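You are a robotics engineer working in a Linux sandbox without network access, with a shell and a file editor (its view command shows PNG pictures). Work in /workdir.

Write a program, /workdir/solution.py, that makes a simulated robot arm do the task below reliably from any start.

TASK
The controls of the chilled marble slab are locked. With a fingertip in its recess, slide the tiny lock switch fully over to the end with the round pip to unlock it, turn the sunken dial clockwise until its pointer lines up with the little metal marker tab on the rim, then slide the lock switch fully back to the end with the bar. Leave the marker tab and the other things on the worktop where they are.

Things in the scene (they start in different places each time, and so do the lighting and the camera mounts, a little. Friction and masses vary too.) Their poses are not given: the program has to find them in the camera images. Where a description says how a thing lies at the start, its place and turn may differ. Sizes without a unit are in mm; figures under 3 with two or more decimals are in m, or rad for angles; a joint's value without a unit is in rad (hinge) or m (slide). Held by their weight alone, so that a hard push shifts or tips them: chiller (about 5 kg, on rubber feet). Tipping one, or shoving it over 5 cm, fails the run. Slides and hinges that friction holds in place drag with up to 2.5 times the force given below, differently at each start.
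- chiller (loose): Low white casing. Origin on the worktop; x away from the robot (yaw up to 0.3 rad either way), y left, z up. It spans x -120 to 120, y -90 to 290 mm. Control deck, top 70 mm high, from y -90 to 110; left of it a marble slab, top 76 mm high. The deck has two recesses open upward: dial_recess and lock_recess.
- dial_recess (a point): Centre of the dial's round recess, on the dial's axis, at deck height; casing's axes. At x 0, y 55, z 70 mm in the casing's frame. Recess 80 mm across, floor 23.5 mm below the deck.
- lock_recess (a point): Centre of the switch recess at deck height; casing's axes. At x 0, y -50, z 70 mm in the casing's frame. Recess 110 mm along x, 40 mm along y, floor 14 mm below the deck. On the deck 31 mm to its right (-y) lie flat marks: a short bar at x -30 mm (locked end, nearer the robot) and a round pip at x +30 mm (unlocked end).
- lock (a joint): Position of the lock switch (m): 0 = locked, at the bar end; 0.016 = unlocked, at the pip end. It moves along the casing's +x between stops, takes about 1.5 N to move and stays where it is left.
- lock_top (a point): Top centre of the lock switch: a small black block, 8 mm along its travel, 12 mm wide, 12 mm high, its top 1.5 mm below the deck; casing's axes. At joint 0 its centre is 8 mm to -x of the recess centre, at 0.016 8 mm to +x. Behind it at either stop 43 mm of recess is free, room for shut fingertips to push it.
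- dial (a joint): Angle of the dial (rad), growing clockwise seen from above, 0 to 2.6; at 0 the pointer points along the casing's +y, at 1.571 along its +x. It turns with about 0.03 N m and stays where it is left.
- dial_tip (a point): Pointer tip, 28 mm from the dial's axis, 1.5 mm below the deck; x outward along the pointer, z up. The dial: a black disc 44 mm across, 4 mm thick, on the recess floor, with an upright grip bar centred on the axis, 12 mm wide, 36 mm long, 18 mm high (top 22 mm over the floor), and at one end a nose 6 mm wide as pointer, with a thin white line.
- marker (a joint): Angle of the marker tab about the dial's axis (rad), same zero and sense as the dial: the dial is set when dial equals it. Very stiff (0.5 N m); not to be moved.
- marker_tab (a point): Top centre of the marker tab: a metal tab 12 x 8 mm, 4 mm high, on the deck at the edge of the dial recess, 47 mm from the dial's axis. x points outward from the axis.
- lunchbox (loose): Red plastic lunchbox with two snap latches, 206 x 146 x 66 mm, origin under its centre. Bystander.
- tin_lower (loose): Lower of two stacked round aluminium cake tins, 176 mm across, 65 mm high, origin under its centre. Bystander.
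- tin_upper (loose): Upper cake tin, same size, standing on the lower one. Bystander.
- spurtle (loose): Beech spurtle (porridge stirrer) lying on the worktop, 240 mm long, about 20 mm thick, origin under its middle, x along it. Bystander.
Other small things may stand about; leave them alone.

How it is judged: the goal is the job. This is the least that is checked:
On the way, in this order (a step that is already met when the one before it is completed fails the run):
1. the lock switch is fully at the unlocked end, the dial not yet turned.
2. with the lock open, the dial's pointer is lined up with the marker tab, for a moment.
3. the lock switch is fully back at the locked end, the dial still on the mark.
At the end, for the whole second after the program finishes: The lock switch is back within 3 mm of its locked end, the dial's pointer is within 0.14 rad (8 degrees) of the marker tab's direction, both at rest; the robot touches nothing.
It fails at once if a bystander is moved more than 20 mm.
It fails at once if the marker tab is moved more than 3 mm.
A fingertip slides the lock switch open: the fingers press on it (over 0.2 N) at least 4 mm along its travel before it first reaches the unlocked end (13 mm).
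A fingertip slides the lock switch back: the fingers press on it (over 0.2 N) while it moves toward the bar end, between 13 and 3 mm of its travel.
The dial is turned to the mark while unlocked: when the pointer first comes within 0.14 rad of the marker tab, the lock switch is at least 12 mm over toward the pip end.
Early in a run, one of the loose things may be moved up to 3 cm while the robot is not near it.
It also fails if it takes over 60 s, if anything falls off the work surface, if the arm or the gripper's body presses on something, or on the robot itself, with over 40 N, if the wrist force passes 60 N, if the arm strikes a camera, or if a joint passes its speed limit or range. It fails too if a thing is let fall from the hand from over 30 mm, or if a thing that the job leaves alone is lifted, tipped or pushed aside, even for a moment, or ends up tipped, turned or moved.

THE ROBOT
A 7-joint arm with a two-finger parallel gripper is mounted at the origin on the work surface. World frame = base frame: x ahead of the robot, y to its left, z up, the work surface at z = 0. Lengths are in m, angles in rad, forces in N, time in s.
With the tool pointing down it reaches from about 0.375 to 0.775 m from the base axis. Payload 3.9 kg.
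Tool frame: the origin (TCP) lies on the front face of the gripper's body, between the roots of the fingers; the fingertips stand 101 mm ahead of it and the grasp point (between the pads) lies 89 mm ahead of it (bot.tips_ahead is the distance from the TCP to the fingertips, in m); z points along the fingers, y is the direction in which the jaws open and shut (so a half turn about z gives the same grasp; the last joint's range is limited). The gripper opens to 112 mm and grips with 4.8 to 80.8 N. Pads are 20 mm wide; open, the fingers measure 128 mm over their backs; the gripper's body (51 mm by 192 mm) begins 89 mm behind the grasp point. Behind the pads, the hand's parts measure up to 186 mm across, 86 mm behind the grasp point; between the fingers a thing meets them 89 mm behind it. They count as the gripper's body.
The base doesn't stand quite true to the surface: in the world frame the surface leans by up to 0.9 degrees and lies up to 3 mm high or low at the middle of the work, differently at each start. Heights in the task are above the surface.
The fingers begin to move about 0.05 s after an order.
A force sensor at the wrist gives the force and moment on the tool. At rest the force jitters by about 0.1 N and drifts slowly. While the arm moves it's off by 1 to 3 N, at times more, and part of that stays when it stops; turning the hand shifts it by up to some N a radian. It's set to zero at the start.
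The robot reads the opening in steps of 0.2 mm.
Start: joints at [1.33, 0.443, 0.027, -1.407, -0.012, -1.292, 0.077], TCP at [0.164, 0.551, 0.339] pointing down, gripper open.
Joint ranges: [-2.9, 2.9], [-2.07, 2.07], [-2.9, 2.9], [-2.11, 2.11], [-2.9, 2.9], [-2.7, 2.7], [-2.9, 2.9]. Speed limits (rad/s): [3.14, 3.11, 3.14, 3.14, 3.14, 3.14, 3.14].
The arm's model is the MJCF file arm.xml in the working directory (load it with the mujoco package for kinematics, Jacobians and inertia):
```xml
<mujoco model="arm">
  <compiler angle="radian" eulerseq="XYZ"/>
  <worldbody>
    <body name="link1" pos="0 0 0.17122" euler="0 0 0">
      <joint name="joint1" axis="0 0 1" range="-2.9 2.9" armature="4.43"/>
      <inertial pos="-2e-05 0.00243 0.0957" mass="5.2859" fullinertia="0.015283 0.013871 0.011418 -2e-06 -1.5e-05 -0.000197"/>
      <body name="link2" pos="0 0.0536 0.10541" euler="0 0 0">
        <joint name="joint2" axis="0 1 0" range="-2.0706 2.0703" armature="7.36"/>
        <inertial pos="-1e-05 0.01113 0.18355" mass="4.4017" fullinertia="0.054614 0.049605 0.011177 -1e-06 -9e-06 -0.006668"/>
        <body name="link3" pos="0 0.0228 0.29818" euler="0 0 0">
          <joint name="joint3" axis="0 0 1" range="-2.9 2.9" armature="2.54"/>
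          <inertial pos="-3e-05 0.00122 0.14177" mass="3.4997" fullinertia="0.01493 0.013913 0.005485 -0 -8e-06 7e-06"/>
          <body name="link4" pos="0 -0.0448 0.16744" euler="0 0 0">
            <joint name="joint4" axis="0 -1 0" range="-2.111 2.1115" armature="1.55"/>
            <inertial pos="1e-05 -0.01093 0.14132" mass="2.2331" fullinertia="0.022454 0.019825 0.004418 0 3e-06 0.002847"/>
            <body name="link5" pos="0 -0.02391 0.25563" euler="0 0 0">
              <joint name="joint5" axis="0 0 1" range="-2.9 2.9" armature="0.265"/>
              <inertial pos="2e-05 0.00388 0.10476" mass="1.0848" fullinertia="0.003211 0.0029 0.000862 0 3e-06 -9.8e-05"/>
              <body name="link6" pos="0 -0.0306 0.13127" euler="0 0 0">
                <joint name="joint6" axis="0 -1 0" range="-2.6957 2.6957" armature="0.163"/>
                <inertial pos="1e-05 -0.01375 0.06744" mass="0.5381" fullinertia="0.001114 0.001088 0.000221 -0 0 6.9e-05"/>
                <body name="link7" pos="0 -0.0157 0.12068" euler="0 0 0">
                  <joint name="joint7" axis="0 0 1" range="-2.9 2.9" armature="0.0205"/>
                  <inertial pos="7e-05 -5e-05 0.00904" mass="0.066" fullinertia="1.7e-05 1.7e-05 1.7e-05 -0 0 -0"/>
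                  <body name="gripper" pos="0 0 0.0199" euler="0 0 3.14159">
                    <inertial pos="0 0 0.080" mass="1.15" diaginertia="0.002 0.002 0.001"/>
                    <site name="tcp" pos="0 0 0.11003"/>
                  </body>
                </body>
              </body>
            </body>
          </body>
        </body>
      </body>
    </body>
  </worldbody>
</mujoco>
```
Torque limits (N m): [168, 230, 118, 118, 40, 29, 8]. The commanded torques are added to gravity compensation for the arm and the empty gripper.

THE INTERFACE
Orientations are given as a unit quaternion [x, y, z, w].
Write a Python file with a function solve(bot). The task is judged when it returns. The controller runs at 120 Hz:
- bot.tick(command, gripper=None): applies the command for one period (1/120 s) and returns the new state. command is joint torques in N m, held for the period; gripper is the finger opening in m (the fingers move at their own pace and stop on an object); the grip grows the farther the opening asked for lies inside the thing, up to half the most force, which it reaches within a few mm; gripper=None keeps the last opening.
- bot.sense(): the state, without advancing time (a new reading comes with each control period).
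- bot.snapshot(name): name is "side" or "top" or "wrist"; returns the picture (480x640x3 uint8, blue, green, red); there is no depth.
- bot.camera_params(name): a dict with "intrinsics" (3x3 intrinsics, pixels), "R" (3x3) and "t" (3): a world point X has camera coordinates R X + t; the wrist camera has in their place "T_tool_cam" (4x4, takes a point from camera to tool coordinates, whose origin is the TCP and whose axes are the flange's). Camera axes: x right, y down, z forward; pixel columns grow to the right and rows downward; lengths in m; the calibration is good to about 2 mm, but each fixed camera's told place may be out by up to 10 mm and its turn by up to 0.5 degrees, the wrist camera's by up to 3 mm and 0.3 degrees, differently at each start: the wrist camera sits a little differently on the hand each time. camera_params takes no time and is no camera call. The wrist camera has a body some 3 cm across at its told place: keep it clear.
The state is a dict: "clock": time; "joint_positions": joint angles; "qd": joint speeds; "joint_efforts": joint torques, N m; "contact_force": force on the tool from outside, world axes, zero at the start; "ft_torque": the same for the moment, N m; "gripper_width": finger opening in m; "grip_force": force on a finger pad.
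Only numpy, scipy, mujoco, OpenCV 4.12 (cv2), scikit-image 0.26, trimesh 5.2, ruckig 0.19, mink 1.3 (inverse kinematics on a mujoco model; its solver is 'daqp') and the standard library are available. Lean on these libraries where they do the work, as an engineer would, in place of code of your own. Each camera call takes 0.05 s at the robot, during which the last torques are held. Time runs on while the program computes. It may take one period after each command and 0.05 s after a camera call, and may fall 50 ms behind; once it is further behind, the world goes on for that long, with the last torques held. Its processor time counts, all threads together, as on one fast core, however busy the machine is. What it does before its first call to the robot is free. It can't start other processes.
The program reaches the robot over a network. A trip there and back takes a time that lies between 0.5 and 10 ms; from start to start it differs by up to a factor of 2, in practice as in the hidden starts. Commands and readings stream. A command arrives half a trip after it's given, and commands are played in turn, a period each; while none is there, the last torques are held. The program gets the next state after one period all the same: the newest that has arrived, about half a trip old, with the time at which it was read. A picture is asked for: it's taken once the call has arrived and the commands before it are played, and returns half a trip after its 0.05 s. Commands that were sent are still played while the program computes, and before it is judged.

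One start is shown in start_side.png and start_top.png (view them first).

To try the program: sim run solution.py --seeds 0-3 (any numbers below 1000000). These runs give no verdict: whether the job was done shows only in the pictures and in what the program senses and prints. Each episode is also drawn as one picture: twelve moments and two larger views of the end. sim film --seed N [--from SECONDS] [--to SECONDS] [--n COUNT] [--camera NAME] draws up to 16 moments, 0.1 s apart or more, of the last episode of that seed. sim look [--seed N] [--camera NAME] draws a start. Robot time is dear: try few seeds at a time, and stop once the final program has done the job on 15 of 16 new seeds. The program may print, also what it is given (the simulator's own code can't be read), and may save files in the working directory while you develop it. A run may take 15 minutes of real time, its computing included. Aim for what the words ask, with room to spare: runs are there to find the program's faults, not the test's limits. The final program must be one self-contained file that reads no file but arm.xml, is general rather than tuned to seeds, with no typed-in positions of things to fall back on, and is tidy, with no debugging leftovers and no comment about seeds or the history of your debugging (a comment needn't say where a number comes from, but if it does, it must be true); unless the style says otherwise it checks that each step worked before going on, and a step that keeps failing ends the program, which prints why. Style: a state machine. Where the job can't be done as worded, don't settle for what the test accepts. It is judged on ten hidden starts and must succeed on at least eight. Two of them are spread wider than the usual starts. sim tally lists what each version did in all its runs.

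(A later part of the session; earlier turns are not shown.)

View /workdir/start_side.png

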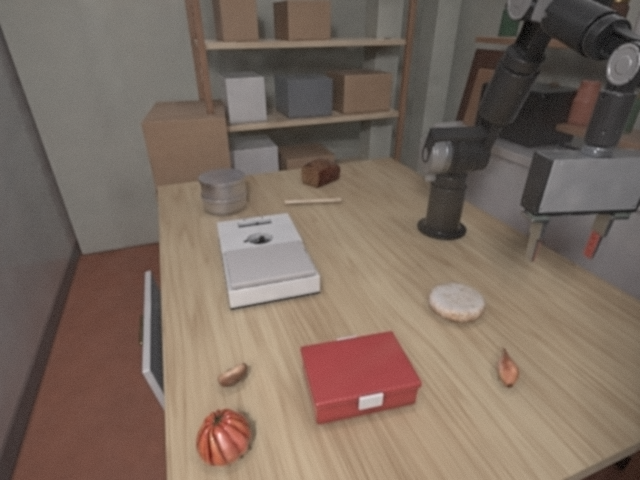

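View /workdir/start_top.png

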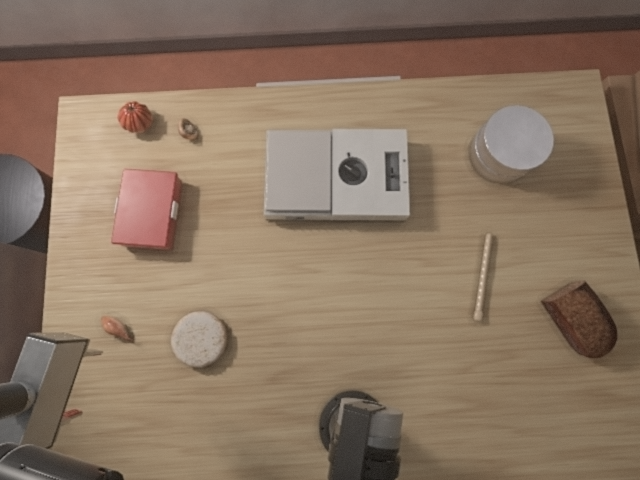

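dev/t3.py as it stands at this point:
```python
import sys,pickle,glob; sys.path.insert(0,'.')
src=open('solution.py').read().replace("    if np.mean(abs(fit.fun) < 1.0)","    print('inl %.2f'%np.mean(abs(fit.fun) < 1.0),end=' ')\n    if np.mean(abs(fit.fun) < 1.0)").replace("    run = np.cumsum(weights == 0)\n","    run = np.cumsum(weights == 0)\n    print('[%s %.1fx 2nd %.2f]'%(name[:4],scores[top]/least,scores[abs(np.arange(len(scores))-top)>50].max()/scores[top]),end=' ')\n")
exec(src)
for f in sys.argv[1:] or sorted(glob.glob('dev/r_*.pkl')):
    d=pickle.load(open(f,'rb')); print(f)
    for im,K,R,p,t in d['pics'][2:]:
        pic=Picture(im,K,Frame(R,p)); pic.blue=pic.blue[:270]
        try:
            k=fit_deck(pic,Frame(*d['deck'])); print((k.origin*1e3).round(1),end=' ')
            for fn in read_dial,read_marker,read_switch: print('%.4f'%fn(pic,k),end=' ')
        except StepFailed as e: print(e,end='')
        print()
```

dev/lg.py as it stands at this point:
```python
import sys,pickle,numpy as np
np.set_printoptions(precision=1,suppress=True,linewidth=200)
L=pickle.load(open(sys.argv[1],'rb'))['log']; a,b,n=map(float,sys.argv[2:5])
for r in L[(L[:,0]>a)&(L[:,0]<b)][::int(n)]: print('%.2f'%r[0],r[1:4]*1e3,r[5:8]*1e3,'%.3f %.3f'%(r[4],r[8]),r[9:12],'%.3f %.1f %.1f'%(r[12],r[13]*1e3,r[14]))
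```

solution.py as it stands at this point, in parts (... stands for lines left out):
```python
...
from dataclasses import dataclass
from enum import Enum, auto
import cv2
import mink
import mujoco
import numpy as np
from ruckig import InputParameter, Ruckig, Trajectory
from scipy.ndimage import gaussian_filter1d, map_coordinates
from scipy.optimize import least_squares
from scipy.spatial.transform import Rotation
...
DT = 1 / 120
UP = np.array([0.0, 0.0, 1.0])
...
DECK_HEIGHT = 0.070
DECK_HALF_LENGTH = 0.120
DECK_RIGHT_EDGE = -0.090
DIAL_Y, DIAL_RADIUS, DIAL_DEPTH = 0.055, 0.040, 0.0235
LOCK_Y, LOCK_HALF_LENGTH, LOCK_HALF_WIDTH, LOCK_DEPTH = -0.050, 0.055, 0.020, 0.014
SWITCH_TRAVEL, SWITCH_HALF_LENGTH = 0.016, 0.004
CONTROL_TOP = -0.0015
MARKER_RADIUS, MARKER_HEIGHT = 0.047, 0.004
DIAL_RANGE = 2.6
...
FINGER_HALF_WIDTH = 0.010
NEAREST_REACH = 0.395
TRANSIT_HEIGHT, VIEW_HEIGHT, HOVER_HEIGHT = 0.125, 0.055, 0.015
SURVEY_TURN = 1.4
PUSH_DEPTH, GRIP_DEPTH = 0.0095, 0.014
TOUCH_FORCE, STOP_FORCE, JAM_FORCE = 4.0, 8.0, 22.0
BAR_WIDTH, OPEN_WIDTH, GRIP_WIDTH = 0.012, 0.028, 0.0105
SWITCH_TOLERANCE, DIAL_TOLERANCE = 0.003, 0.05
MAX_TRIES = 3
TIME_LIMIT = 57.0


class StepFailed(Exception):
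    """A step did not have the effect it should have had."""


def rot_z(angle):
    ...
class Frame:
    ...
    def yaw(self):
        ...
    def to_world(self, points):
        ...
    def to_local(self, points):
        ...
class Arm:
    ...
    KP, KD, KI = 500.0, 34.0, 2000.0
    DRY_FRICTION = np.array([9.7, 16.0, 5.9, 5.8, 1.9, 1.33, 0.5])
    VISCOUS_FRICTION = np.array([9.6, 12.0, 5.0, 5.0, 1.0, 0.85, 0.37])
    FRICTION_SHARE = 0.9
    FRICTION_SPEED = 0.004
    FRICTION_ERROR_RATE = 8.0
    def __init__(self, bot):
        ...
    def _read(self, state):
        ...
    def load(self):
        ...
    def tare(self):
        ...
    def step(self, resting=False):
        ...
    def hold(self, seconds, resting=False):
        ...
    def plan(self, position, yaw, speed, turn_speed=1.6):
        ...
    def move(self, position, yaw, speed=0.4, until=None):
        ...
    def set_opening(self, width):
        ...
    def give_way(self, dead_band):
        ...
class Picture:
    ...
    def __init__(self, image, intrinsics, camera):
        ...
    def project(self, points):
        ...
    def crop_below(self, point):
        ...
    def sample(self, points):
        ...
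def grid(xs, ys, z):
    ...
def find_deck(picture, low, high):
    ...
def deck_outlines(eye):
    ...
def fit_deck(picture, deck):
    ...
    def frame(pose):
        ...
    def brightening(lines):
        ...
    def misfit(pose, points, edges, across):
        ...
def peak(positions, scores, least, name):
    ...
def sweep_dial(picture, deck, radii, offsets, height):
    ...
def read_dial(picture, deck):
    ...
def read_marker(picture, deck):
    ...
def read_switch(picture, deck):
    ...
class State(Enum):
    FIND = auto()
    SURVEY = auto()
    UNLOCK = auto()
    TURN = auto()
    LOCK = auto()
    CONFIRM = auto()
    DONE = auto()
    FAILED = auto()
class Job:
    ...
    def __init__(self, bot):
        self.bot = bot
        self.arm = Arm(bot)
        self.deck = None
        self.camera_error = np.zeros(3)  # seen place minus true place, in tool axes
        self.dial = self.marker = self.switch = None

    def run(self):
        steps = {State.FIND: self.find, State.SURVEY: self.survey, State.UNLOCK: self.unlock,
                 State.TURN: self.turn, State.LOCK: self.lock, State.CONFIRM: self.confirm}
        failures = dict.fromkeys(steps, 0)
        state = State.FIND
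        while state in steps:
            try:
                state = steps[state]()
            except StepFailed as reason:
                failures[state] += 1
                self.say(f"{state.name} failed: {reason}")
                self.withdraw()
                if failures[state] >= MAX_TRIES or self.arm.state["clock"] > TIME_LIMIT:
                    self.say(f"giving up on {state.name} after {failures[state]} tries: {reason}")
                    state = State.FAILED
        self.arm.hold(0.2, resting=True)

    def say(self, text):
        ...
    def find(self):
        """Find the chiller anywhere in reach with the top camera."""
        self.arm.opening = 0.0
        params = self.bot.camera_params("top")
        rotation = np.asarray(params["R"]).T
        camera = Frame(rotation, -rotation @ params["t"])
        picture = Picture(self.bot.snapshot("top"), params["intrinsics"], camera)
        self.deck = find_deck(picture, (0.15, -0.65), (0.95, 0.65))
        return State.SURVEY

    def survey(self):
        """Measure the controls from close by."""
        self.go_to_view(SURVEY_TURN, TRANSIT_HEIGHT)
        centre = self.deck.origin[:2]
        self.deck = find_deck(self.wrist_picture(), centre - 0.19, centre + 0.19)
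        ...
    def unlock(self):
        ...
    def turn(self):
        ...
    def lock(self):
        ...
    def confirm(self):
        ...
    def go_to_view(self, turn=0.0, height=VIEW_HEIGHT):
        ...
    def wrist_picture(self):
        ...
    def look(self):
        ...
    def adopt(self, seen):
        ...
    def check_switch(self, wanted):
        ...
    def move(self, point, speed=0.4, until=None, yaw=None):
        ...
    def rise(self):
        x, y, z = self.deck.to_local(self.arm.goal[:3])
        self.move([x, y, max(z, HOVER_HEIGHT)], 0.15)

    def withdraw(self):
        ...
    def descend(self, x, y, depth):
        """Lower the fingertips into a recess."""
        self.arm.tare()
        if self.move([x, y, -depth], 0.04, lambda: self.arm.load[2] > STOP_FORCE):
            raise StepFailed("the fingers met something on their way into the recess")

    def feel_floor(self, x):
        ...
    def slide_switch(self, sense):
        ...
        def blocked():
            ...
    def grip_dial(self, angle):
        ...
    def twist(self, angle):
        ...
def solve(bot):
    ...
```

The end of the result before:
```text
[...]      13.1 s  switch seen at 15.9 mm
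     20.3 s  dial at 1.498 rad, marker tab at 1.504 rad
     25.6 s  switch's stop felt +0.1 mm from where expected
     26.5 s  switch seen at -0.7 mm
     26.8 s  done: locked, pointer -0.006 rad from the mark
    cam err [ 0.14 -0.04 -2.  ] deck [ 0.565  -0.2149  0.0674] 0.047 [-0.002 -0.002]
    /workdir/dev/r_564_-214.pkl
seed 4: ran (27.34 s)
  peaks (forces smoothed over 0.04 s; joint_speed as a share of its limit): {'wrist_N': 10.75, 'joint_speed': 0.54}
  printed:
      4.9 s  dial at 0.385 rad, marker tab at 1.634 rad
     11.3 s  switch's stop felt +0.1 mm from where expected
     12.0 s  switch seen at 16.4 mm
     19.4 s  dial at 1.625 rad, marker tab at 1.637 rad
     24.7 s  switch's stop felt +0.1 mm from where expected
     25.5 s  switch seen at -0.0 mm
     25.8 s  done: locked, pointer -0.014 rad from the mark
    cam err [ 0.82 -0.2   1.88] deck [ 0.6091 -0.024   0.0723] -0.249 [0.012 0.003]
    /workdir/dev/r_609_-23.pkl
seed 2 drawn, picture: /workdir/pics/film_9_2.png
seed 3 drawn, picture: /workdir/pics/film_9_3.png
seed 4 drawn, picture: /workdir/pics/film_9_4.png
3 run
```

```bash
cd /workdir; python dev/t3.py; python dev/lg.py dev/r_564_-214.pkl 14 26.5 14
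```

View /workdir/pics/film_9_3.png

```text
dev/r_564_-214.pkl
inl 0.99 [ 564.9 -214.7   69.6] the pointer cannot be made out
inl 0.96 [ 565.1 -214.8   69.4] [poin 8.3x 2nd 0.00] 0.4036 [mark 7.1x 2nd 0.01] 1.5019 [lock 6.7x 2nd 0.18] -0.0002 
inl 0.96 [ 565.2 -214.8   69.6] [poin 8.2x 2nd 0.01] 0.4055 [mark 7.0x 2nd 0.02] 1.5053 [lock 6.5x 2nd 0.17] 0.0159 
inl 0.98 [ 565.2 -214.8   69.4] [poin 7.8x 2nd 0.03] 1.4975 [mark 7.1x 2nd 0.02] 1.5046 [lock 6.4x 2nd 0.18] 0.0159 
inl 0.98 [ 565.2 -214.8   69.4] [poin 7.6x 2nd 0.01] 1.4986 [mark 6.9x 2nd 0.03] 1.5055 [lock 6.1x 2nd 0.17] -0.0007 
inl 0.99 [ 565.2 -214.8   69.5] [poin 7.4x 2nd 0.04] 1.4992 [mark 6.9x 2nd 0.02] 1.5054 [lock 6.3x 2nd 0.17] -0.0006 
dev/r_567_-186.pkl
inl 0.99 [ 567.8 -189.    67. ] the pointer cannot be made out
inl 0.97 [ 565.7 -187.4   66.9] [poin 9.3x 2nd 0.03] 0.5572 [mark 7.6x 2nd 0.01] 1.3905 [lock 5.8x 2nd 0.17] 0.0007 
inl 0.99 [ 565.7 -187.4   67. ] [poin 9.6x 2nd 0.01] 0.5571 [mark 7.6x 2nd 0.01] 1.3903 [lock 6.1x 2nd 0.14] 0.0166 
inl 0.92 [ 565.6 -187.4   66.8] [poin 9.1x 2nd 0.04] 1.3797 [mark 7.3x 2nd 0.01] 1.3888 [lock 5.9x 2nd 0.15] 0.0168 
inl 0.96 [ 565.7 -187.3   66.9] [poin 9.2x 2nd 0.05] 1.3844 [mark 7.3x 2nd 0.01] 1.3925 [lock 6.1x 2nd 0.15] -0.0004 
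inl 0.97 [ 565.7 -187.3   66.9] [poin 9.1x 2nd 0.04] 1.3830 [mark 7.3x 2nd 0.01] 1.3921 [lock 6.0x 2nd 0.16] -0.0002 
dev/r_609_-23.pkl
inl 0.99 [609.2 -23.1  70.9] the pointer cannot be made out
inl 0.98 [609.9 -24.   70.4] [poin 9.0x 2nd 0.00] 0.3851 [mark 7.7x 2nd 0.01] 1.6337 [lock 4.4x 2nd 0.23] 0.0007 
inl 0.97 [609.9 -24.   70.1] [poin 8.8x 2nd 0.03] 0.3843 [mark 7.0x 2nd 0.02] 1.6357 [lock 4.3x 2nd 0.19] 0.0164 
inl 0.98 [609.8 -23.9  70.3] [poin 9.1x 2nd 0.03] 1.6252 [mark 7.1x 2nd 0.02] 1.6373 [lock 4.2x 2nd 0.21] 0.0167 
inl 0.97 [609.8 -24.   70.2] [poin 8.9x 2nd 0.04] 1.6231 [mark 6.9x 2nd 0.02] 1.6345 [lock 4.4x 2nd 0.17] -0.0000 
inl 0.96 [609.8 -24.   70.2] [poin 8.9x 2nd 0.03] 1.6235 [mark 6.9x 2nd 0.02] 1.6340 [lock 4.4x 2nd 0.16] 0.0001 
14.01 [-19.4  34.9  26.6] [-20.8  33.4  27.4] 0.988 0.959 [-1.4  1.2  0.8] -0.006 28.0 0.0
14.12 [-11.6  43.2  22.3] [-13.   41.7  23. ] 1.125 1.105 [-2.3  1.6  0.5] 0.010 28.0 0.0
14.24 [-3.8 51.4 17.9] [-5.1 50.2 18.7] 1.198 1.188 [-0.5  0.5 -0.4] 0.006 28.0 0.0
14.36 [-0. 55. 15.] [-0.  55.3 15.1] 1.214 1.212 [ 0.7  1.7 -0.3] 0.004 28.0 0.0
14.47 [-0. 55. 15.] [-0.1 54.9 15. ] 1.214 1.212 [-0.2  1.   0.2] 0.000 28.0 0.0
14.59 [-0. 55. 15.] [-0.3 54.5 15.1] 1.214 1.213 [-0.2  1.   0.2] 0.000 28.0 0.0
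14.71 [ 0.  55.  14.3] [-0.4 54.4 14.8] 1.214 1.215 [-0.5  0.2  0.1] 0.003 28.0 0.0
14.82 [ 0.  55.  10.7] [ 0.4 54.2 11.8] 1.214 1.215 [-0.1 -0.2  0.5] -0.003 28.0 0.0
14.94 [ 0. 55.  6.] [ 0.4 54.8  7. ] 1.214 1.214 [-0.4 -0.1  0.1] 0.003 28.0 0.0
15.06 [ 0.  55.   1.3] [ 0.2 54.8  2.2] 1.214 1.214 [-0.4 -0.5 -0.1] -0.011 28.0 0.0
15.18 [-0.  55.  -3.3] [ 0.1 54.8 -2.5] 1.214 1.214 [0.5 0.3 1. ] -0.003 28.0 0.0
15.29 [-0. 55. -8.] [ 0.  54.8 -7.2] 1.214 1.214 [-0.5 -0.3  0.1] -0.006 28.0 0.0
15.41 [ -0.   55.  -12.3] [ -0.   54.8 -11.6] 1.214 1.214 [ 0.5  0.6 -0.2] 0.004 28.0 0.0
15.53 [ -0.  55. -14.] [  0.   55.  -13.9] 1.214 1.214 [ 0.4  0.3 -0.3] -0.005 28.0 0.0
15.64 [  0.  55. -14.] [  0.1  55.  -13.9] 1.214 1.214 [0.3 0.1 0.1] 0.005 28.0 0.0
15.76 [  0.  55. -14.] [  0.1  55.  -13.9] 1.214 1.214 [ 0.3  0.  -0. ] -0.006 28.0 0.0
15.88 [  0.  55. -14.] [  0.   54.9 -13.9] 1.214 1.214 [-0.1 -0.  -0.1] -0.009 24.5 0.0
15.99 [  0.  55. -14.] [  0.   54.9 -13.9] 1.214 1.214 [-0.1 -0.1  0. ] -0.007 16.9 0.0
16.11 [  0.  55. -14.] [  0.   54.9 -13.9] 1.214 1.214 [-0.1 -0.  -0. ] 0.004 14.5 0.0
16.23 [  0.  55. -14.] [  0.   54.9 -13.9] 1.214 1.214 [-0.1 -0.   0.1] 0.006 12.6 0.0
16.34 [  0.  55. -14.] [  0.   54.9 -13.9] 1.214 1.214 [-0.2  0.   0.1] -0.046 11.8 40.4
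16.46 [  0.  55. -14.] [  0.   54.9 -13.9] 1.214 1.214 [-0.2  0.1  0.1] -0.040 11.8 40.4
16.57 [  0.  55. -14.] [  0.   54.9 -13.9] 1.214 1.214 [-0.2  0.   0.1] -0.038 11.8 40.4
16.69 [  0.  55. -14.] [  0.   54.9 -13.9] 1.209 1.214 [ 0.1 -0.4 -0.8] -0.043 11.8 40.3
16.81 [  0.  55. -14.] [ -0.   54.9 -13.9] 1.179 1.200 [ 1.1 -1.  -2.8] 0.057 11.8 40.4
16.93 [  0.  55. -14.] [ -0.   54.9 -13.9] 1.116 1.142 [ 2.5 -1.  -4.9] 0.061 11.8 40.3
17.04 [  0.1  55.  -14. ] [ -0.   54.9 -13.9] 1.028 1.052 [ 2.5 -1.2  1.8] 0.053 11.8 40.4
17.16 [  0.1  55.  -14. ] [ -0.   54.9 -13.9] 0.934 0.954 [ 3.  -1.2 -0.7] 0.068 11.8 40.4
17.27 [  0.1  54.9 -14. ] [  0.   54.9 -13.9] 0.841 0.858 [ 2.9 -2.4  0.6] 0.052 11.8 40.4
17.39 [  0.1  54.9 -14. ] [  0.   54.9 -13.9] 0.748 0.764 [ 1.6 -2.   1.9] 0.051 11.8 40.3
17.51 [  0.1  54.9 -14. ] [  0.   54.9 -13.9] 0.654 0.671 [ 2.1 -2.2  0.5] 0.056 11.8 40.3
17.62 [  0.1  54.9 -14. ] [  0.   54.9 -13.9] 0.561 0.578 [ 2.1 -2.   0.6] 0.047 11.8 40.3
17.74 [  0.1  54.9 -14. ] [  0.1  54.8 -14. ] 0.468 0.485 [ 2.3 -1.8  3.3] 0.052 11.8 40.3
17.86 [  0.1  54.9 -14. ] [  0.1  54.8 -13.9] 0.374 0.391 [ 0.5 -1.3  2.7] 0.048 11.8 40.3
17.98 [  0.1  54.9 -14. ] [  0.1  54.8 -13.9] 0.281 0.298 [ 1.4 -2.7  2.5] 0.056 11.8 40.4
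18.09 [  0.1  54.9 -14. ] [  0.1  54.8 -13.9] 0.197 0.211 [ 0.9 -2.8  2.7] 0.048 11.8 40.4
18.21 [  0.1  54.9 -14. ] [  0.1  54.8 -13.9] 0.142 0.150 [ 2.  -3.8  2.5] 0.037 11.8 40.4
18.32 [  0.1  54.9 -14. ] [  0.1  54.8 -13.9] 0.119 0.121 [ 1.8 -2.9  2.8] 0.036 11.8 40.4
18.44 [  0.1  54.9 -14. ] [  0.1  54.8 -13.9] 0.116 0.117 [ 1.5 -3.3  2.5] 0.040 11.8 40.4
18.56 [  0.1  54.9 -14. ] [  0.1  54.8 -13.9] 0.116 0.117 [ 1.5 -3.3  2.4] 0.038 11.8 40.4
18.68 [  0.1  54.9 -14. ] [  0.1  54.9 -14. ] 0.116 0.116 [-0.  -4.5  5.2] 0.041 11.8 40.4
18.79 [  0.1  54.9 -14. ] [  0.4  55.4 -14.1] 0.116 0.115 [ 0.3 -1.2  0.4] -0.017 15.9 0.0
18.91 [  0.1  54.9 -14. ] [  0.4  55.7 -14.2] 0.116 0.116 [ 0.3 -1.1  0.2] -0.010 26.4 0.0
19.02 [  0.1  54.9 -12.3] [  0.3  55.4 -13.8] 0.116 0.115 [ 0.1 -1.2 -0.7] -0.014 27.8 0.0
19.14 [ 0.1 54.9 -1.7] [ 0.3 55.6 -5. ] 0.116 0.115 [ 0.3 -1.1 -1.7] -0.009 28.0 0.0
19.26 [ 0.1 55.  10.9] [ 0.3 55.6  8.7] 0.116 0.115 [ 0.2 -1.7  1. ] -0.010 28.0 0.0
19.38 [ 0.1 55.  15. ] [ 0.2 55.5 14.8] 0.116 0.115 [-0.1 -1.4  0.6] -0.010 28.0 0.0
19.49 [-0.7 54.2 15.8] [-0.  54.7 15.3] 0.113 0.115 [ 0.8 -0.8 -0.9] -0.013 28.0 0.0
19.61 [-10.4  45.3  23.1] [-7.3 47.7 21.5] 0.099 0.097 [1.8 0.4 0.2] -0.000 28.0 0.0
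19.73 [-29.6  24.6  32.8] [-25.7  28.9  31.2] 0.085 0.076 [ 0.7 -0.4  0.4] -0.016 28.0 0.0
19.84 [-49.9   0.9  42.4] [-46.3   4.8  40.8] 0.071 0.065 [ 1.8 -3.8  0.3] -0.008 28.0 0.0
19.96 [-65.4 -14.1  51.7] [-63.5 -12.3  50.2] 0.057 0.055 [-2.9 -2.9  0.7] -0.015 28.0 0.0
20.07 [-69.2 -17.5  55.2] [-69.  -17.2  55.2] 0.048 0.046 [-0.6 -1.4  0.3] -0.007 28.0 0.0
20.19 [-69.2 -17.5  55.2] [-69.1 -17.3  55.3] 0.047 0.046 [ 0.  -1.2 -0.3] -0.017 28.0 0.0
20.37 [-69.2 -17.5  55.2] [-69.1 -17.3  55.3] 0.047 0.046 [-0.1 -1.2 -0.1] -0.010 28.0 0.0
20.48 [-66.7 -19.9  52.7] [-68.2 -18.4  53.7] 0.047 0.045 [-0.9 -0.9  1. ] -0.002 22.9 0.0
20.60 [-52.9 -25.6  45.1] [-57.  -24.4  46.6] 0.047 0.044 [-1.4 -0.7  0.4] -0.021 9.4 0.0
20.72 [-26.5 -31.9  37.3] [-31.3 -31.2  38.6] 0.047 0.051 [-2.8 -2.6 -0.6] -0.005 1.0 0.0
20.83 [  3.5 -38.4  29.5] [ -0.9 -37.3  30.8] 0.047 0.053 [ 0.6 -2.1  0.3] -0.014 0.5 0.0
20.95 [ 24.9 -44.5  21.7] [ 22.6 -43.3  23. ] 0.047 0.049 [ 2.1 -1.2  1.2] -0.014 0.5 0.0
21.07 [ 33.  -49.4  15.5] [ 32.7 -48.7  16.2] 0.047 0.048 [ 0.4 -1.5 -1.2] -0.010 0.5 0.0
21.18 [ 33.5 -50.   15. ] [ 33.8 -49.8  14.9] 0.047 0.047 [ 0.2 -1.1  0.1] -0.009 0.5 0.0
21.30 [ 33.5 -50.   15. ] [ 33.7 -49.8  14.9] 0.047 0.047 [-0.2 -1.2  0.1] -0.012 0.5 0.0
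21.42 [ 33.5 -50.   14.8] [ 33.7 -49.8  14.9] 0.047 0.047 [ 0.  -0.   0.2] -0.017 0.5 0.0
21.53 [ 33.5 -50.   12.2] [ 33.2 -49.6  13.4] 0.047 0.047 [-0.2  0.2  0.5] -0.007 0.5 0.0
21.65 [ 33.5 -50.    7.7] [ 33.1 -49.5   8.7] 0.047 0.047 [-0.   0.   0.2] -0.011 0.5 0.0
21.77 [ 33.5 -50.    3. ] [ 33.3 -49.7   3.9] 0.047 0.047 [0.4 0.1 0.4] -0.010 0.5 0.0
21.88 [ 33.5 -50.   -1.7] [ 33.3 -50.   -0.8] 0.047 0.047 [ 0.6 -0.1  0.2] -0.007 0.5 0.0
22.00 [ 33.5 -50.   -6.3] [ 33.4 -50.1  -5.5] 0.047 0.047 [ 0.1  0.3 -0.4] -0.014 0.5 0.0
22.12 [ 33.5 -50.   -9.2] [ 33.4 -50.1  -9. ] 0.047 0.047 [ 0.2 -0.4 -0.4] -0.012 0.5 0.0
22.23 [ 33.5 -50.   -9.5] [ 33.5 -50.1  -9.4] 0.047 0.047 [ 0.  -0.1  0.1] -0.008 0.5 0.0
22.35 [ 33.5 -50.   -9.5] [ 33.5 -50.1  -9.4] 0.047 0.047 [0.  0.  0.2] -0.018 0.5 0.0
22.47 [ 33.5 -50.   -9.5] [ 33.4 -50.3  -9.4] 0.047 0.047 [ 0.1 -0.   0.1] -0.011 0.5 0.0
22.58 [ 32.5 -50.1  -9.5] [ 32.4 -49.9  -9.9] 0.047 0.047 [ 0.1 -0.3  0.1] -0.012 0.5 0.0
22.70 [ 30.5 -50.1  -9.5] [ 30.9 -49.9 -10. ] 0.047 0.046 [ 0.2 -0.3  0.4] -0.008 0.5 0.0
22.82 [ 28.4 -50.   -9.5] [ 28.8 -50.1  -9.7] 0.047 0.044 [ 0.3 -0.3 -0. ] -0.008 0.5 0.0
22.93 [ 26.3 -50.   -9.5] [ 26.7 -50.1  -9.6] 0.047 0.043 [ 0.4 -0.1  0.3] -0.011 0.5 0.0
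23.05 [ 24.2 -50.   -9.5] [ 24.6 -50.1  -9.5] 0.047 0.043 [ 0.6 -0.2 -0.2] -0.008 0.5 0.0
23.17 [ 22.1 -50.   -9.5] [ 22.4 -50.1  -9.5] 0.047 0.049 [ 0.5 -0.3 -0.1] -0.009 0.5 0.0
23.28 [ 20.  -50.   -9.5] [ 21.7 -50.2  -9.4] 0.047 0.048 [ 3.5  1.4 -1.1] -0.017 0.5 1.3
23.40 [ 17.9 -50.   -9.5] [ 19.4 -50.2  -9.5] 0.047 0.046 [ 3.3  0.3 -1.1] -0.012 0.5 1.3
23.52 [ 15.8 -50.   -9.5] [ 17.1 -50.2  -9.5] 0.047 0.045 [ 3.   0.2 -1.5] -0.005 0.5 1.3
23.63 [ 13.7 -50.   -9.5] [ 14.8 -50.1  -9.5] 0.047 0.049 [ 3.2  0.1 -1.5] -0.006 0.5 1.3
23.75 [ 11.6 -49.9  -9.5] [ 12.6 -50.1  -9.6] 0.047 0.048 [ 3.1 -0.4 -2. ] -0.010 0.5 1.3
23.87 [  9.7 -49.9  -9.5] [ 10.5 -50.1  -9.6] 0.047 0.046 [ 3.1 -0.5 -2.3] 0.008 0.5 1.3
23.98 [  9.  -50.   -9.5] [  9.4 -50.   -9.5] 0.047 0.048 [ 2.8 -1.9 -1.6] 0.009 0.5 1.3
24.10 [  9.  -50.   -9.5] [  9.4 -50.   -9.5] 0.047 0.048 [ 2.8 -1.9 -1.3] 0.008 0.5 1.2
24.22 [  8.5 -50.   -9.5] [  9.  -50.   -9.5] 0.047 0.048 [ 3.4 -1.6 -2.2] -0.000 0.5 1.3
24.33 [  7.7 -50.   -9.5] [  8.  -50.   -9.5] 0.047 0.048 [ 3. -1. -2.] 0.007 0.5 1.3
24.45 [  6.9 -50.   -9.5] [  7.2 -50.   -9.5] 0.047 0.047 [ 2.8 -1.5 -1.8] 0.003 0.5 1.3
24.57 [  6.1 -50.   -9.5] [  6.4 -50.   -9.5] 0.047 0.046 [ 2.8 -1.2 -1.8] 0.008 0.5 1.3
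24.68 [  5.3 -50.   -9.5] [  6.1 -50.   -9.4] 0.047 0.048 [ 6.5 -0.6 -4. ] -0.005 0.5 3.2
24.80 [  5.2 -50.   -9.5] [  6.1 -50.   -9.4] 0.047 0.048 [ 9.  -0.2 -6.2] 0.001 0.5 4.3
24.92 [  8.6 -50.   -9.5] [  6.6 -50.2  -9.5] 0.047 0.048 [ 0.2 -0.1 -0.1] -0.008 0.5 0.0
25.03 [ 12.5 -50.1  -9.5] [ 10.  -49.8  -9.6] 0.047 0.051 [0.7 0.3 0.3] -0.002 0.5 0.0
25.15 [ 13.1 -50.   -9.5] [ 12.  -49.9  -9.5] 0.047 0.052 [ 0.4  0.1 -0.2] -0.017 0.5 0.0
25.27 [ 13.1 -50.   -6.4] [ 12.4 -50.1  -8. ] 0.047 0.052 [ 0.7 -0.2 -1.4] -0.017 0.5 0.0
25.38 [ 13.1 -50.    4.8] [ 12.6 -50.2   2.2] 0.047 0.052 [ 1.1 -0.2  0.1] -0.011 0.5 0.0
25.50 [ 13.1 -50.   13.9] [ 12.8 -50.2  12.9] 0.047 0.052 [ 0.2 -0.6  0.9] -0.009 0.5 0.0
25.62 [ 13.1 -50.   15. ] [ 12.8 -50.2  15. ] 0.047 0.052 [ 0.2 -0.1 -0.3] -0.011 0.5 0.0
25.73 [ 10.1 -47.1  18. ] [ 11.6 -47.9  17.1] 0.047 0.055 [ 0.9 -0.6 -1. ] -0.009 0.5 0.0
25.85 [ -4.7 -40.4  26.7] [ -1.3 -41.4  25.3] 0.047 0.056 [ 1.8 -1.   0.5] -0.014 0.5 0.0
25.97 [-29.9 -33.2  35.7] [-25.2 -34.2  34.3] 0.047 0.051 [ 0.8 -1.5 -1.6] -0.009 0.5 0.0
26.08 [-54.2 -26.1  44.7] [-50.6 -27.   43.2] 0.047 0.044 [-1.6  0.7 -1.8] -0.017 0.5 0.0
26.20 [-67.1 -19.6  53.1] [-65.9 -20.7  51.9] 0.047 0.043 [-0.5  0.5  0.2] -0.019 0.5 0.0
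26.32 [-69.2 -17.5  55.2] [-68.7 -18.   55.3] 0.047 0.045 [0.3 0.1 0.2] -0.010 0.5 0.0
26.43 [-69.2 -17.5  55.2] [-68.7 -18.   55.3] 0.047 0.045 [ 0.4 -0.3 -0.2] -0.010 0.5 0.0
```

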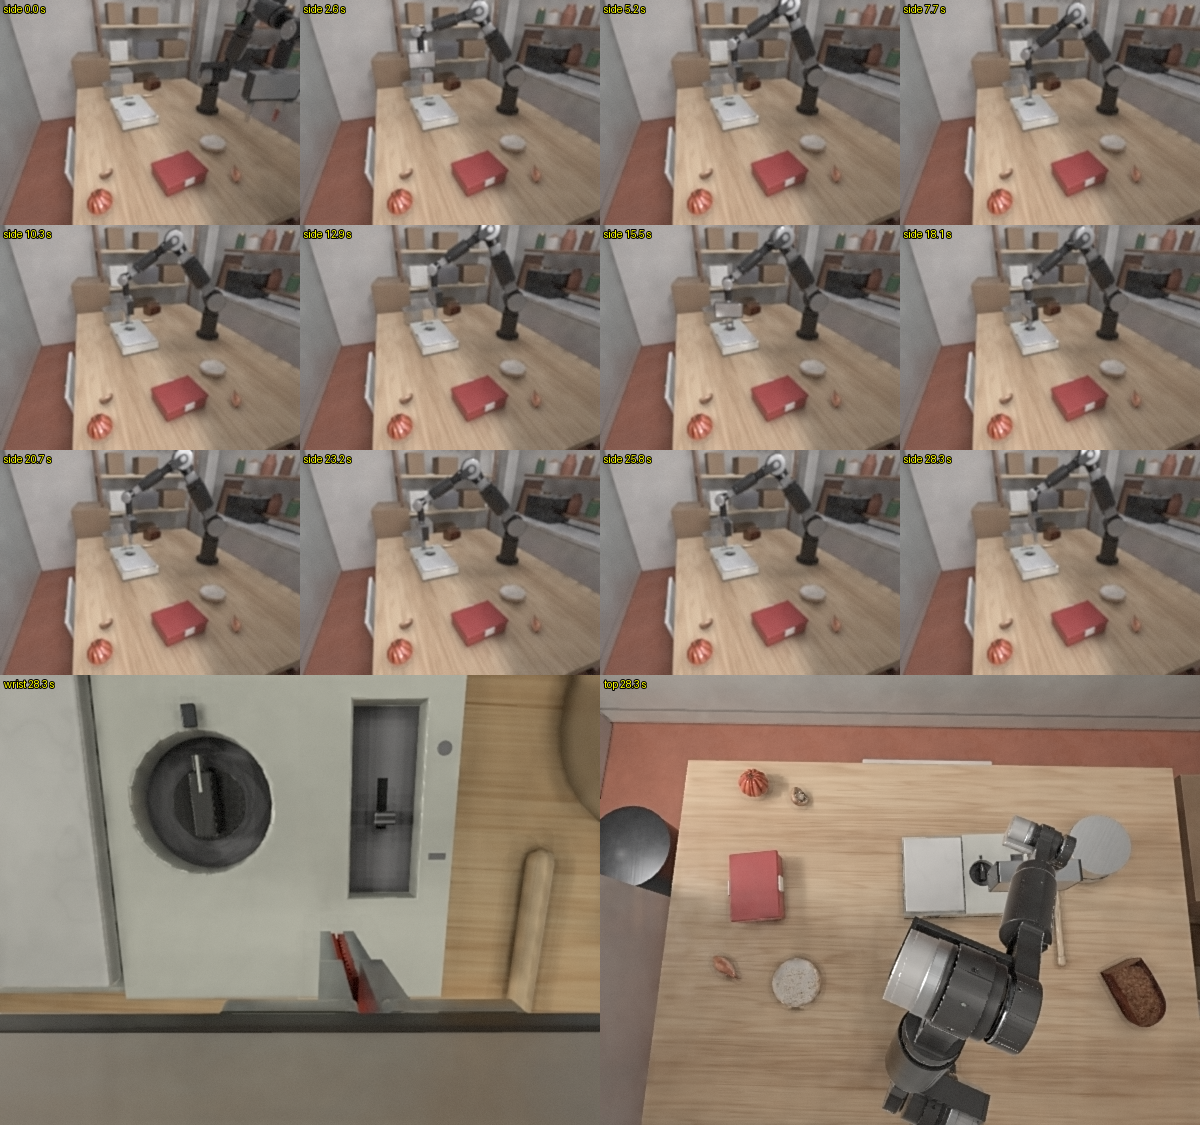

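```bash
cd /workdir; python - <<'E'
s=open('solution.py').read()
def r(a,b):
    global s
    assert s.count(a)==1,a
    s=s.replace(a,b)
r("TIME_LIMIT = 57.0","LAST_RETRY_TIME = 52.0"); r('> TIME_LIMIT','> LAST_RETRY_TIME')
r("self.dial = self.marker = self.switch = None","self.dial = self.marker = None")
r('''                    state = State.FAILED
''','''                    state = State.FAILED
                elif state is State.UNLOCK:
                    state = State.SURVEY  # the chiller may have been moved since the survey
''')
r('''(0.95, 0.65))
''','''(0.95, 0.65))

        # Swing round by way of a midpoint: a straight line may pass too near the base.
        ends = np.array([self.arm.tip[:2], self.deck.origin[:2]])
        middle = ends.mean(axis=0)
        middle *= np.linalg.norm(ends, axis=1).mean() / np.linalg.norm(middle)
        self.arm.move([*middle, self.arm.goal[2]], self.arm.goal[3])
''')
r("with the top camera.\"\"\"","with the top camera, and head for it.\"\"\"")
r('''        if self.move([x, y, -depth], 0.04, lambda: self.arm.load[2] > STOP_FORCE):
''','''        if self.move([x, y, -depth], 0.018, lambda: self.arm.load[2] > 1.5 * TOUCH_FORCE):
            self.rise()
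''')
r('''        x, y, z = self.deck.to_local(self.arm.goal[:3])
''','''        """Stop pressing down, and lift the fingertips clear of the deck."""
        self.arm.goal[2] = max(self.arm.goal[2], self.arm.tip[2])
        x, y, z = self.deck.to_local(self.arm.goal[:3])
''')
open('solution.py','w').write(s)
E
cat solution.py > dev/run.py; cat >> dev/run.py <<'E'

_u=Job.unlock
def _bad(self):
    Job.n=getattr(Job,'n',0)+1
    if Job.n==1: self.deck.origin[1]+=.028
    return _u(self)
Job.unlock=_bad
E
sim run dev/run.py --seeds 5
```

```text
seed 5: ran (37.42 s)
  peaks (forces smoothed over 0.04 s; joint_speed as a share of its limit): {'wrist_N': 10.55, 'joint_speed': 0.53}
  printed:
      6.0 s  dial at 0.390 rad, marker tab at 1.499 rad
      8.1 s  UNLOCK failed: the fingers met something on their way into the recess
     12.6 s  dial at 0.389 rad, marker tab at 1.498 rad
     19.8 s  switch's stop felt +0.0 mm from where expected
     20.6 s  switch seen at 15.4 mm
     28.7 s  dial at 1.494 rad, marker tab at 1.500 rad
     34.7 s  switch's stop felt +0.0 mm from where expected
     35.6 s  switch seen at -1.0 mm
     35.9 s  done: locked, pointer -0.008 rad from the mark
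seed 5 drawn, picture: /workdir/pics/film_10_5.png
1 run
```

```bash
cd /workdir; sim run solution.py --seeds 100-107 | tee dev/f1.txt
```

```text
seed 100: ran (30.62 s)
  peaks (forces smoothed over 0.04 s; joint_speed as a share of its limit): {'wrist_N': 11.04, 'joint_speed': 0.54}
  printed:
      5.8 s  dial at 0.494 rad, marker tab at 1.622 rad
     13.2 s  switch's stop felt +0.4 mm from where expected
     13.9 s  switch seen at 16.7 mm
     22.0 s  dial at 1.617 rad, marker tab at 1.623 rad
     27.9 s  switch's stop felt +0.4 mm from where expected
     28.8 s  switch seen at 0.0 mm
     29.1 s  done: locked, pointer -0.006 rad from the mark
seed 101: ran (30.44 s)
  peaks (forces smoothed over 0.04 s; joint_speed as a share of its limit): {'wrist_N': 11.32, 'joint_speed': 0.54}
  printed:
      5.6 s  dial at 0.642 rad, marker tab at 1.654 rad
     13.0 s  switch's stop felt -0.0 mm from where expected
     13.8 s  switch seen at 16.2 mm
     21.6 s  dial at 1.648 rad, marker tab at 1.656 rad
     27.7 s  switch's stop felt -0.0 mm from where expected
     28.6 s  switch seen at -0.3 mm
     28.9 s  done: locked, pointer -0.012 rad from the mark
seed 102: ran (30.08 s)
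  peaks (forces smoothed over 0.04 s; joint_speed as a share of its limit): {'wrist_N': 11.79, 'joint_speed': 0.55}
  printed:
      5.4 s  dial at 0.426 rad, marker tab at 1.671 rad
     12.3 s  switch's stop felt +0.0 mm from where expected
     13.1 s  switch seen at 16.8 mm
     21.4 s  dial at 1.660 rad, marker tab at 1.672 rad
     27.4 s  switch's stop felt +0.0 mm from where expected
     28.3 s  switch seen at 0.1 mm
     28.5 s  done: locked, pointer -0.011 rad from the mark
seed 103: ran (30.97 s)
  peaks (forces smoothed over 0.04 s; joint_speed as a share of its limit): {'wrist_N': 10.53, 'joint_speed': 0.51}
  printed:
      5.9 s  dial at 0.245 rad, marker tab at 1.423 rad
     13.1 s  switch's stop felt +0.0 mm from where expected
     13.9 s  switch seen at 16.2 mm
     22.2 s  dial at 1.410 rad, marker tab at 1.420 rad
     28.2 s  switch's stop felt +0.0 mm from where expected
     29.2 s  switch seen at -0.5 mm
     29.4 s  done: locked, pointer -0.010 rad from the mark
seed 104: ran (30.22 s)
  peaks (forces smoothed over 0.04 s; joint_speed as a share of its limit): {'wrist_N': 9.88, 'joint_speed': 0.55}
  printed:
      5.5 s  dial at 0.572 rad, marker tab at 1.612 rad
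     12.9 s  switch's stop felt +0.3 mm from where expected
     13.7 s  switch seen at 16.4 mm
     21.6 s  dial at 1.607 rad, marker tab at 1.612 rad
     27.5 s  switch's stop felt +0.3 mm from where expected
     28.4 s  switch seen at 0.2 mm
     28.7 s  done: locked, pointer -0.005 rad from the mark
seed 105: ran (31.03 s)
  peaks (forces smoothed over 0.04 s; joint_speed as a share of its limit): {'wrist_N': 11.31, 'joint_speed': 0.54}
  printed:
      5.6 s  dial at 0.301 rad, marker tab at 1.676 rad
     12.9 s  switch's stop felt -0.0 mm from where expected
     13.8 s  switch seen at 16.6 mm
     22.2 s  dial at 1.661 rad, marker tab at 1.672 rad
     28.3 s  switch's stop felt -0.0 mm from where expected
     29.2 s  switch seen at -0.0 mm
     29.5 s  done: locked, pointer -0.011 rad from the mark
seed 106: ran (31.15 s)
  peaks (forces smoothed over 0.04 s; joint_speed as a share of its limit): {'wrist_N': 11.19, 'joint_speed': 0.53}
  printed:
      5.7 s  dial at 0.266 rad, marker tab at 1.457 rad
     13.3 s  switch's stop felt +0.0 mm from where expected
     14.1 s  switch seen at 15.5 mm
     22.3 s  dial at 1.447 rad, marker tab at 1.455 rad
     28.4 s  switch's stop felt +0.0 mm from where expected
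     29.3 s  switch seen at -0.9 mm
     29.6 s  done: locked, pointer -0.009 rad from the mark
seed 107: ran (30.85 s)
  peaks (forces smoothed over 0.04 s; joint_speed as a share of its limit): {'wrist_N': 9.8, 'joint_speed': 0.52}
  printed:
      5.8 s  dial at 0.233 rad, marker tab at 1.473 rad
     12.9 s  switch's stop felt -0.0 mm from where expected
     13.7 s  switch seen at 16.3 mm
     22.1 s  dial at 1.464 rad, marker tab at 1.473 rad
     28.1 s  switch's stop felt -0.1 mm from where expected
     29.1 s  switch seen at 0.3 mm
     29.3 s  done: locked, pointer -0.010 rad from the mark
seed 100 drawn, picture: /workdir/pics/film_18_100.png
seed 101 drawn, picture: /workdir/pics/film_18_101.png
seed 102 drawn, picture: /workdir/pics/film_18_102.png
seed 103 drawn, picture: /workdir/pics/film_18_103.png
seed 104 drawn, picture: /workdir/pics/film_18_104.png
seed 105 drawn, picture: /workdir/pics/film_18_105.png
seed 106 drawn, picture: /workdir/pics/film_18_106.png
seed 107 drawn, picture: /workdir/pics/film_18_107.png
8 run
```

```bash
cd /workdir; sim tally; ls pics dev
```

```text
version 1, dev/p0.py: 1 runs, on seeds 0; peak wrist force 0 N, highest fall 0 mm, largest shift of a thing to be left alone 0 mm
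version 2, dev/p1.py: 3 runs, on seeds 0-2; peak wrist force 2 N, highest fall 0 mm, largest shift of a thing to be left alone 0 mm
version 3, dev/run.py: 2 runs, on seeds 0-1; peak wrist force 12 N, highest fall 0 mm, largest shift of a thing to be left alone 0 mm
version 4, dev/run.py: 3 runs, on seeds 2-4; peak wrist force 11 N, highest fall 0 mm, largest shift of a thing to be left alone 0 mm
version 5, dev/run.py: 1 runs, on seeds 5; peak wrist force 11 N, highest fall 0 mm, largest shift of a thing to be left alone 0 mm
version 6, solution.py as it stands: 8 runs, on seeds 100-107; peak wrist force 12 N, highest fall 0 mm, largest shift of a thing to be left alone 0 mm
dev:
a1.py
base.py
f1.txt
lg.py
p0.pkl
p0.py
p1.py
p1_44554.pkl
r_564_-214.pkl
r_567_-186.pkl
r_609_-23.pkl
run.py
t0.py
t1.py
t2.py
t3.py
tail.py

pics:
film_10_5.png
film_18_100.png
film_18_101.png
film_18_102.png
film_18_103.png
film_18_104.png
film_18_105.png
film_18_106.png
film_18_107.png
film_4_0.png
film_4_1.png
film_4_2.png
film_6_0.png
film_6_1.png
film_9_2.png
film_9_3.png
film_9_4.png
look_1.png
look_2.png
look_3.png
look_4.png
look_5.png
```

```bash
cd /workdir; sim run solution.py --seeds 108-115 | tee dev/f2.txt; sim tally | tail -1; python -c "
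import cv2,numpy as np,glob
a=[]
for s in range(100,116):
    im=cv2.imread(glob.glob(f'pics/film_*_{s}.png')[0])[675:955,80:500].copy(); cv2.putText(im,str(s),(5,270),0,.7,(0,0,255),2); a.append(im)
cv2.imwrite('m.png',np.vstack([np.hstack(a[i:i+4]) for i in range(0,16,4)]))"; grep -niE "seed|debug|pickle" solution.py
```

View /workdir/m.png

```text
seed 108: ran (30.87 s)
  peaks (forces smoothed over 0.04 s; joint_speed as a share of its limit): {'wrist_N': 11.78, 'joint_speed': 0.53}
  printed:
      5.8 s  dial at 0.228 rad, marker tab at 1.518 rad
     12.9 s  switch's stop felt +0.2 mm from where expected
     13.7 s  switch seen at 16.4 mm
     22.2 s  dial at 1.513 rad, marker tab at 1.520 rad
     28.2 s  switch's stop felt +0.2 mm from where expected
     29.1 s  switch seen at 0.0 mm
     29.3 s  done: locked, pointer -0.008 rad from the mark
seed 109: ran (30.59 s)
  peaks (forces smoothed over 0.04 s; joint_speed as a share of its limit): {'wrist_N': 11.66, 'joint_speed': 0.54}
  printed:
      5.5 s  dial at 0.288 rad, marker tab at 1.388 rad
     12.9 s  switch's stop felt +0.2 mm from where expected
     13.7 s  switch seen at 15.5 mm
     21.9 s  dial at 1.375 rad, marker tab at 1.390 rad
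     27.9 s  switch's stop felt +0.2 mm from where expected
     28.8 s  switch seen at -0.5 mm
     29.0 s  done: locked, pointer -0.013 rad from the mark
seed 110: ran (30.35 s)
  peaks (forces smoothed over 0.04 s; joint_speed as a share of its limit): {'wrist_N': 11.74, 'joint_speed': 0.53}
  printed:
      5.8 s  dial at 0.624 rad, marker tab at 1.349 rad
     13.3 s  switch's stop felt -0.0 mm from where expected
     14.1 s  switch seen at 16.7 mm
     21.6 s  dial at 1.343 rad, marker tab at 1.348 rad
     27.6 s  switch's stop felt +0.0 mm from where expected
     28.5 s  switch seen at 0.1 mm
     28.8 s  done: locked, pointer -0.003 rad from the mark
seed 111: ran (31.32 s)
  peaks (forces smoothed over 0.04 s; joint_speed as a share of its limit): {'wrist_N': 10.46, 'joint_speed': 0.52}
  printed:
      5.9 s  dial at 0.252 rad, marker tab at 1.620 rad
     13.2 s  switch's stop felt -0.1 mm from where expected
     14.0 s  switch seen at 15.6 mm
     22.5 s  dial at 1.610 rad, marker tab at 1.622 rad
     28.6 s  switch's stop felt -0.1 mm from where expected
     29.5 s  switch seen at -0.5 mm
     29.8 s  done: locked, pointer -0.020 rad from the mark
seed 112: ran (30.39 s)
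  peaks (forces smoothed over 0.04 s; joint_speed as a share of its limit): {'wrist_N': 10.93, 'joint_speed': 0.55}
  printed:
      5.5 s  dial at 0.425 rad, marker tab at 1.630 rad
     12.8 s  switch's stop felt -0.2 mm from where expected
     13.6 s  switch seen at 15.9 mm
     21.8 s  dial at 1.619 rad, marker tab at 1.627 rad
     27.7 s  switch's stop felt -0.1 mm from where expected
     28.6 s  switch seen at -0.4 mm
     28.8 s  done: locked, pointer -0.007 rad from the mark
seed 113: ran (30.36 s)
  peaks (forces smoothed over 0.04 s; joint_speed as a share of its limit): {'wrist_N': 10.17, 'joint_speed': 0.53}
  printed:
      5.8 s  dial at 0.694 rad, marker tab at 1.514 rad
     13.2 s  switch's stop felt +0.1 mm from where expected
     14.0 s  switch seen at 16.1 mm
     21.6 s  dial at 1.499 rad, marker tab at 1.509 rad
     27.6 s  switch's stop felt +0.1 mm from where expected
     28.6 s  switch seen at -0.2 mm
     28.8 s  done: locked, pointer -0.007 rad from the mark
seed 114: ran (30.59 s)
  peaks (forces smoothed over 0.04 s; joint_speed as a share of its limit): {'wrist_N': 10.88, 'joint_speed': 0.51}
  printed:
      6.0 s  dial at 0.510 rad, marker tab at 1.495 rad
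     13.1 s  switch's stop felt -0.1 mm from where expected
     13.9 s  switch seen at 15.6 mm
     21.8 s  dial at 1.487 rad, marker tab at 1.496 rad
     27.9 s  switch's stop felt -0.1 mm from where expected
     28.8 s  switch seen at -1.0 mm
     29.0 s  done: locked, pointer -0.011 rad from the mark
seed 115: ran (30.94 s)
  peaks (forces smoothed over 0.04 s; joint_speed as a share of its limit): {'wrist_N': 10.4, 'joint_speed': 0.52}
  printed:
      6.0 s  dial at 0.252 rad, marker tab at 1.568 rad
     12.9 s  switch's stop felt +0.2 mm from where expected
     13.7 s  switch seen at 15.7 mm
     22.2 s  dial at 1.555 rad, marker tab at 1.568 rad
     28.2 s  switch's stop felt +0.2 mm from where expected
     29.1 s  switch seen at -0.4 mm
     29.4 s  done: locked, pointer -0.012 rad from the mark
seed 108 drawn, picture: /workdir/pics/film_26_108.png
seed 109 drawn, picture: /workdir/pics/film_26_109.png
seed 110 drawn, picture: /workdir/pics/film_26_110.png
seed 111 drawn, picture: /workdir/pics/film_26_111.png
seed 112 drawn, picture: /workdir/pics/film_26_112.png
seed 113 drawn, picture: /workdir/pics/film_26_113.png
seed 114 drawn, picture: /workdir/pics/film_26_114.png
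seed 115 drawn, picture: /workdir/pics/film_26_115.png
8 run
version 6, solution.py as it stands: 16 runs, on seeds 100-115; peak wrist force 12 N, highest fall 0 mm, largest shift of a thing to be left alone 0 mm
```

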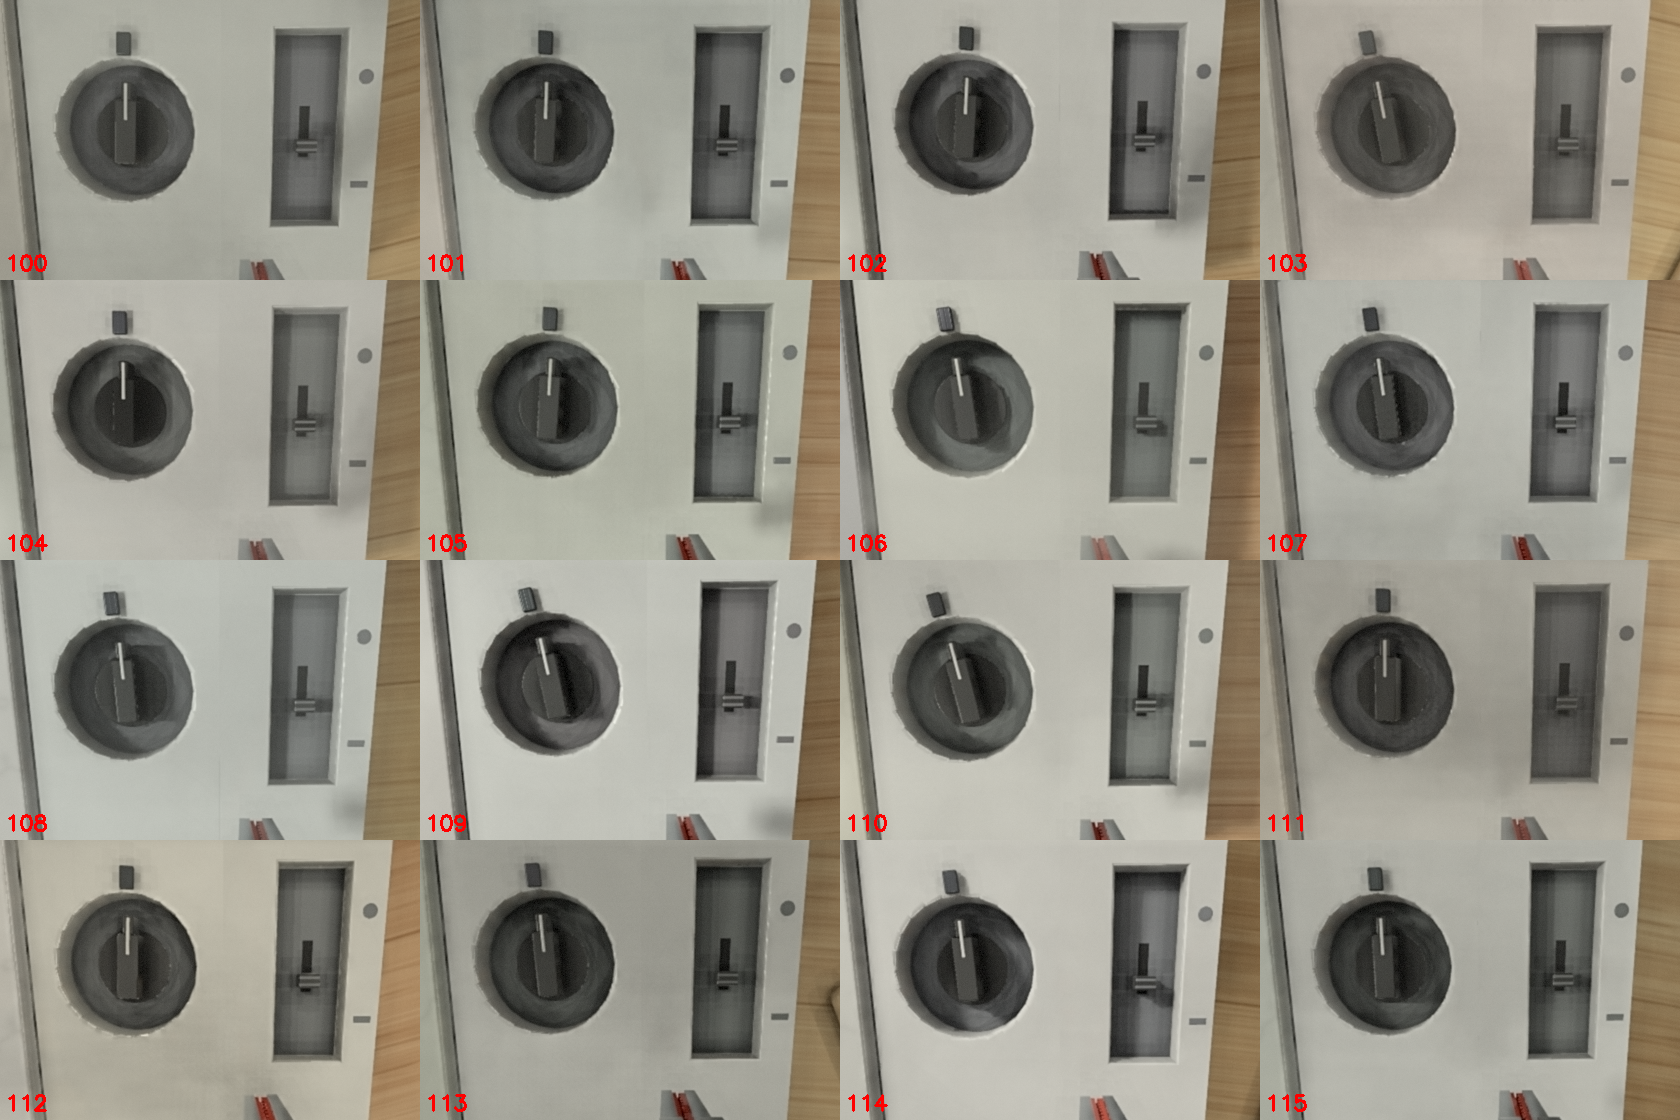

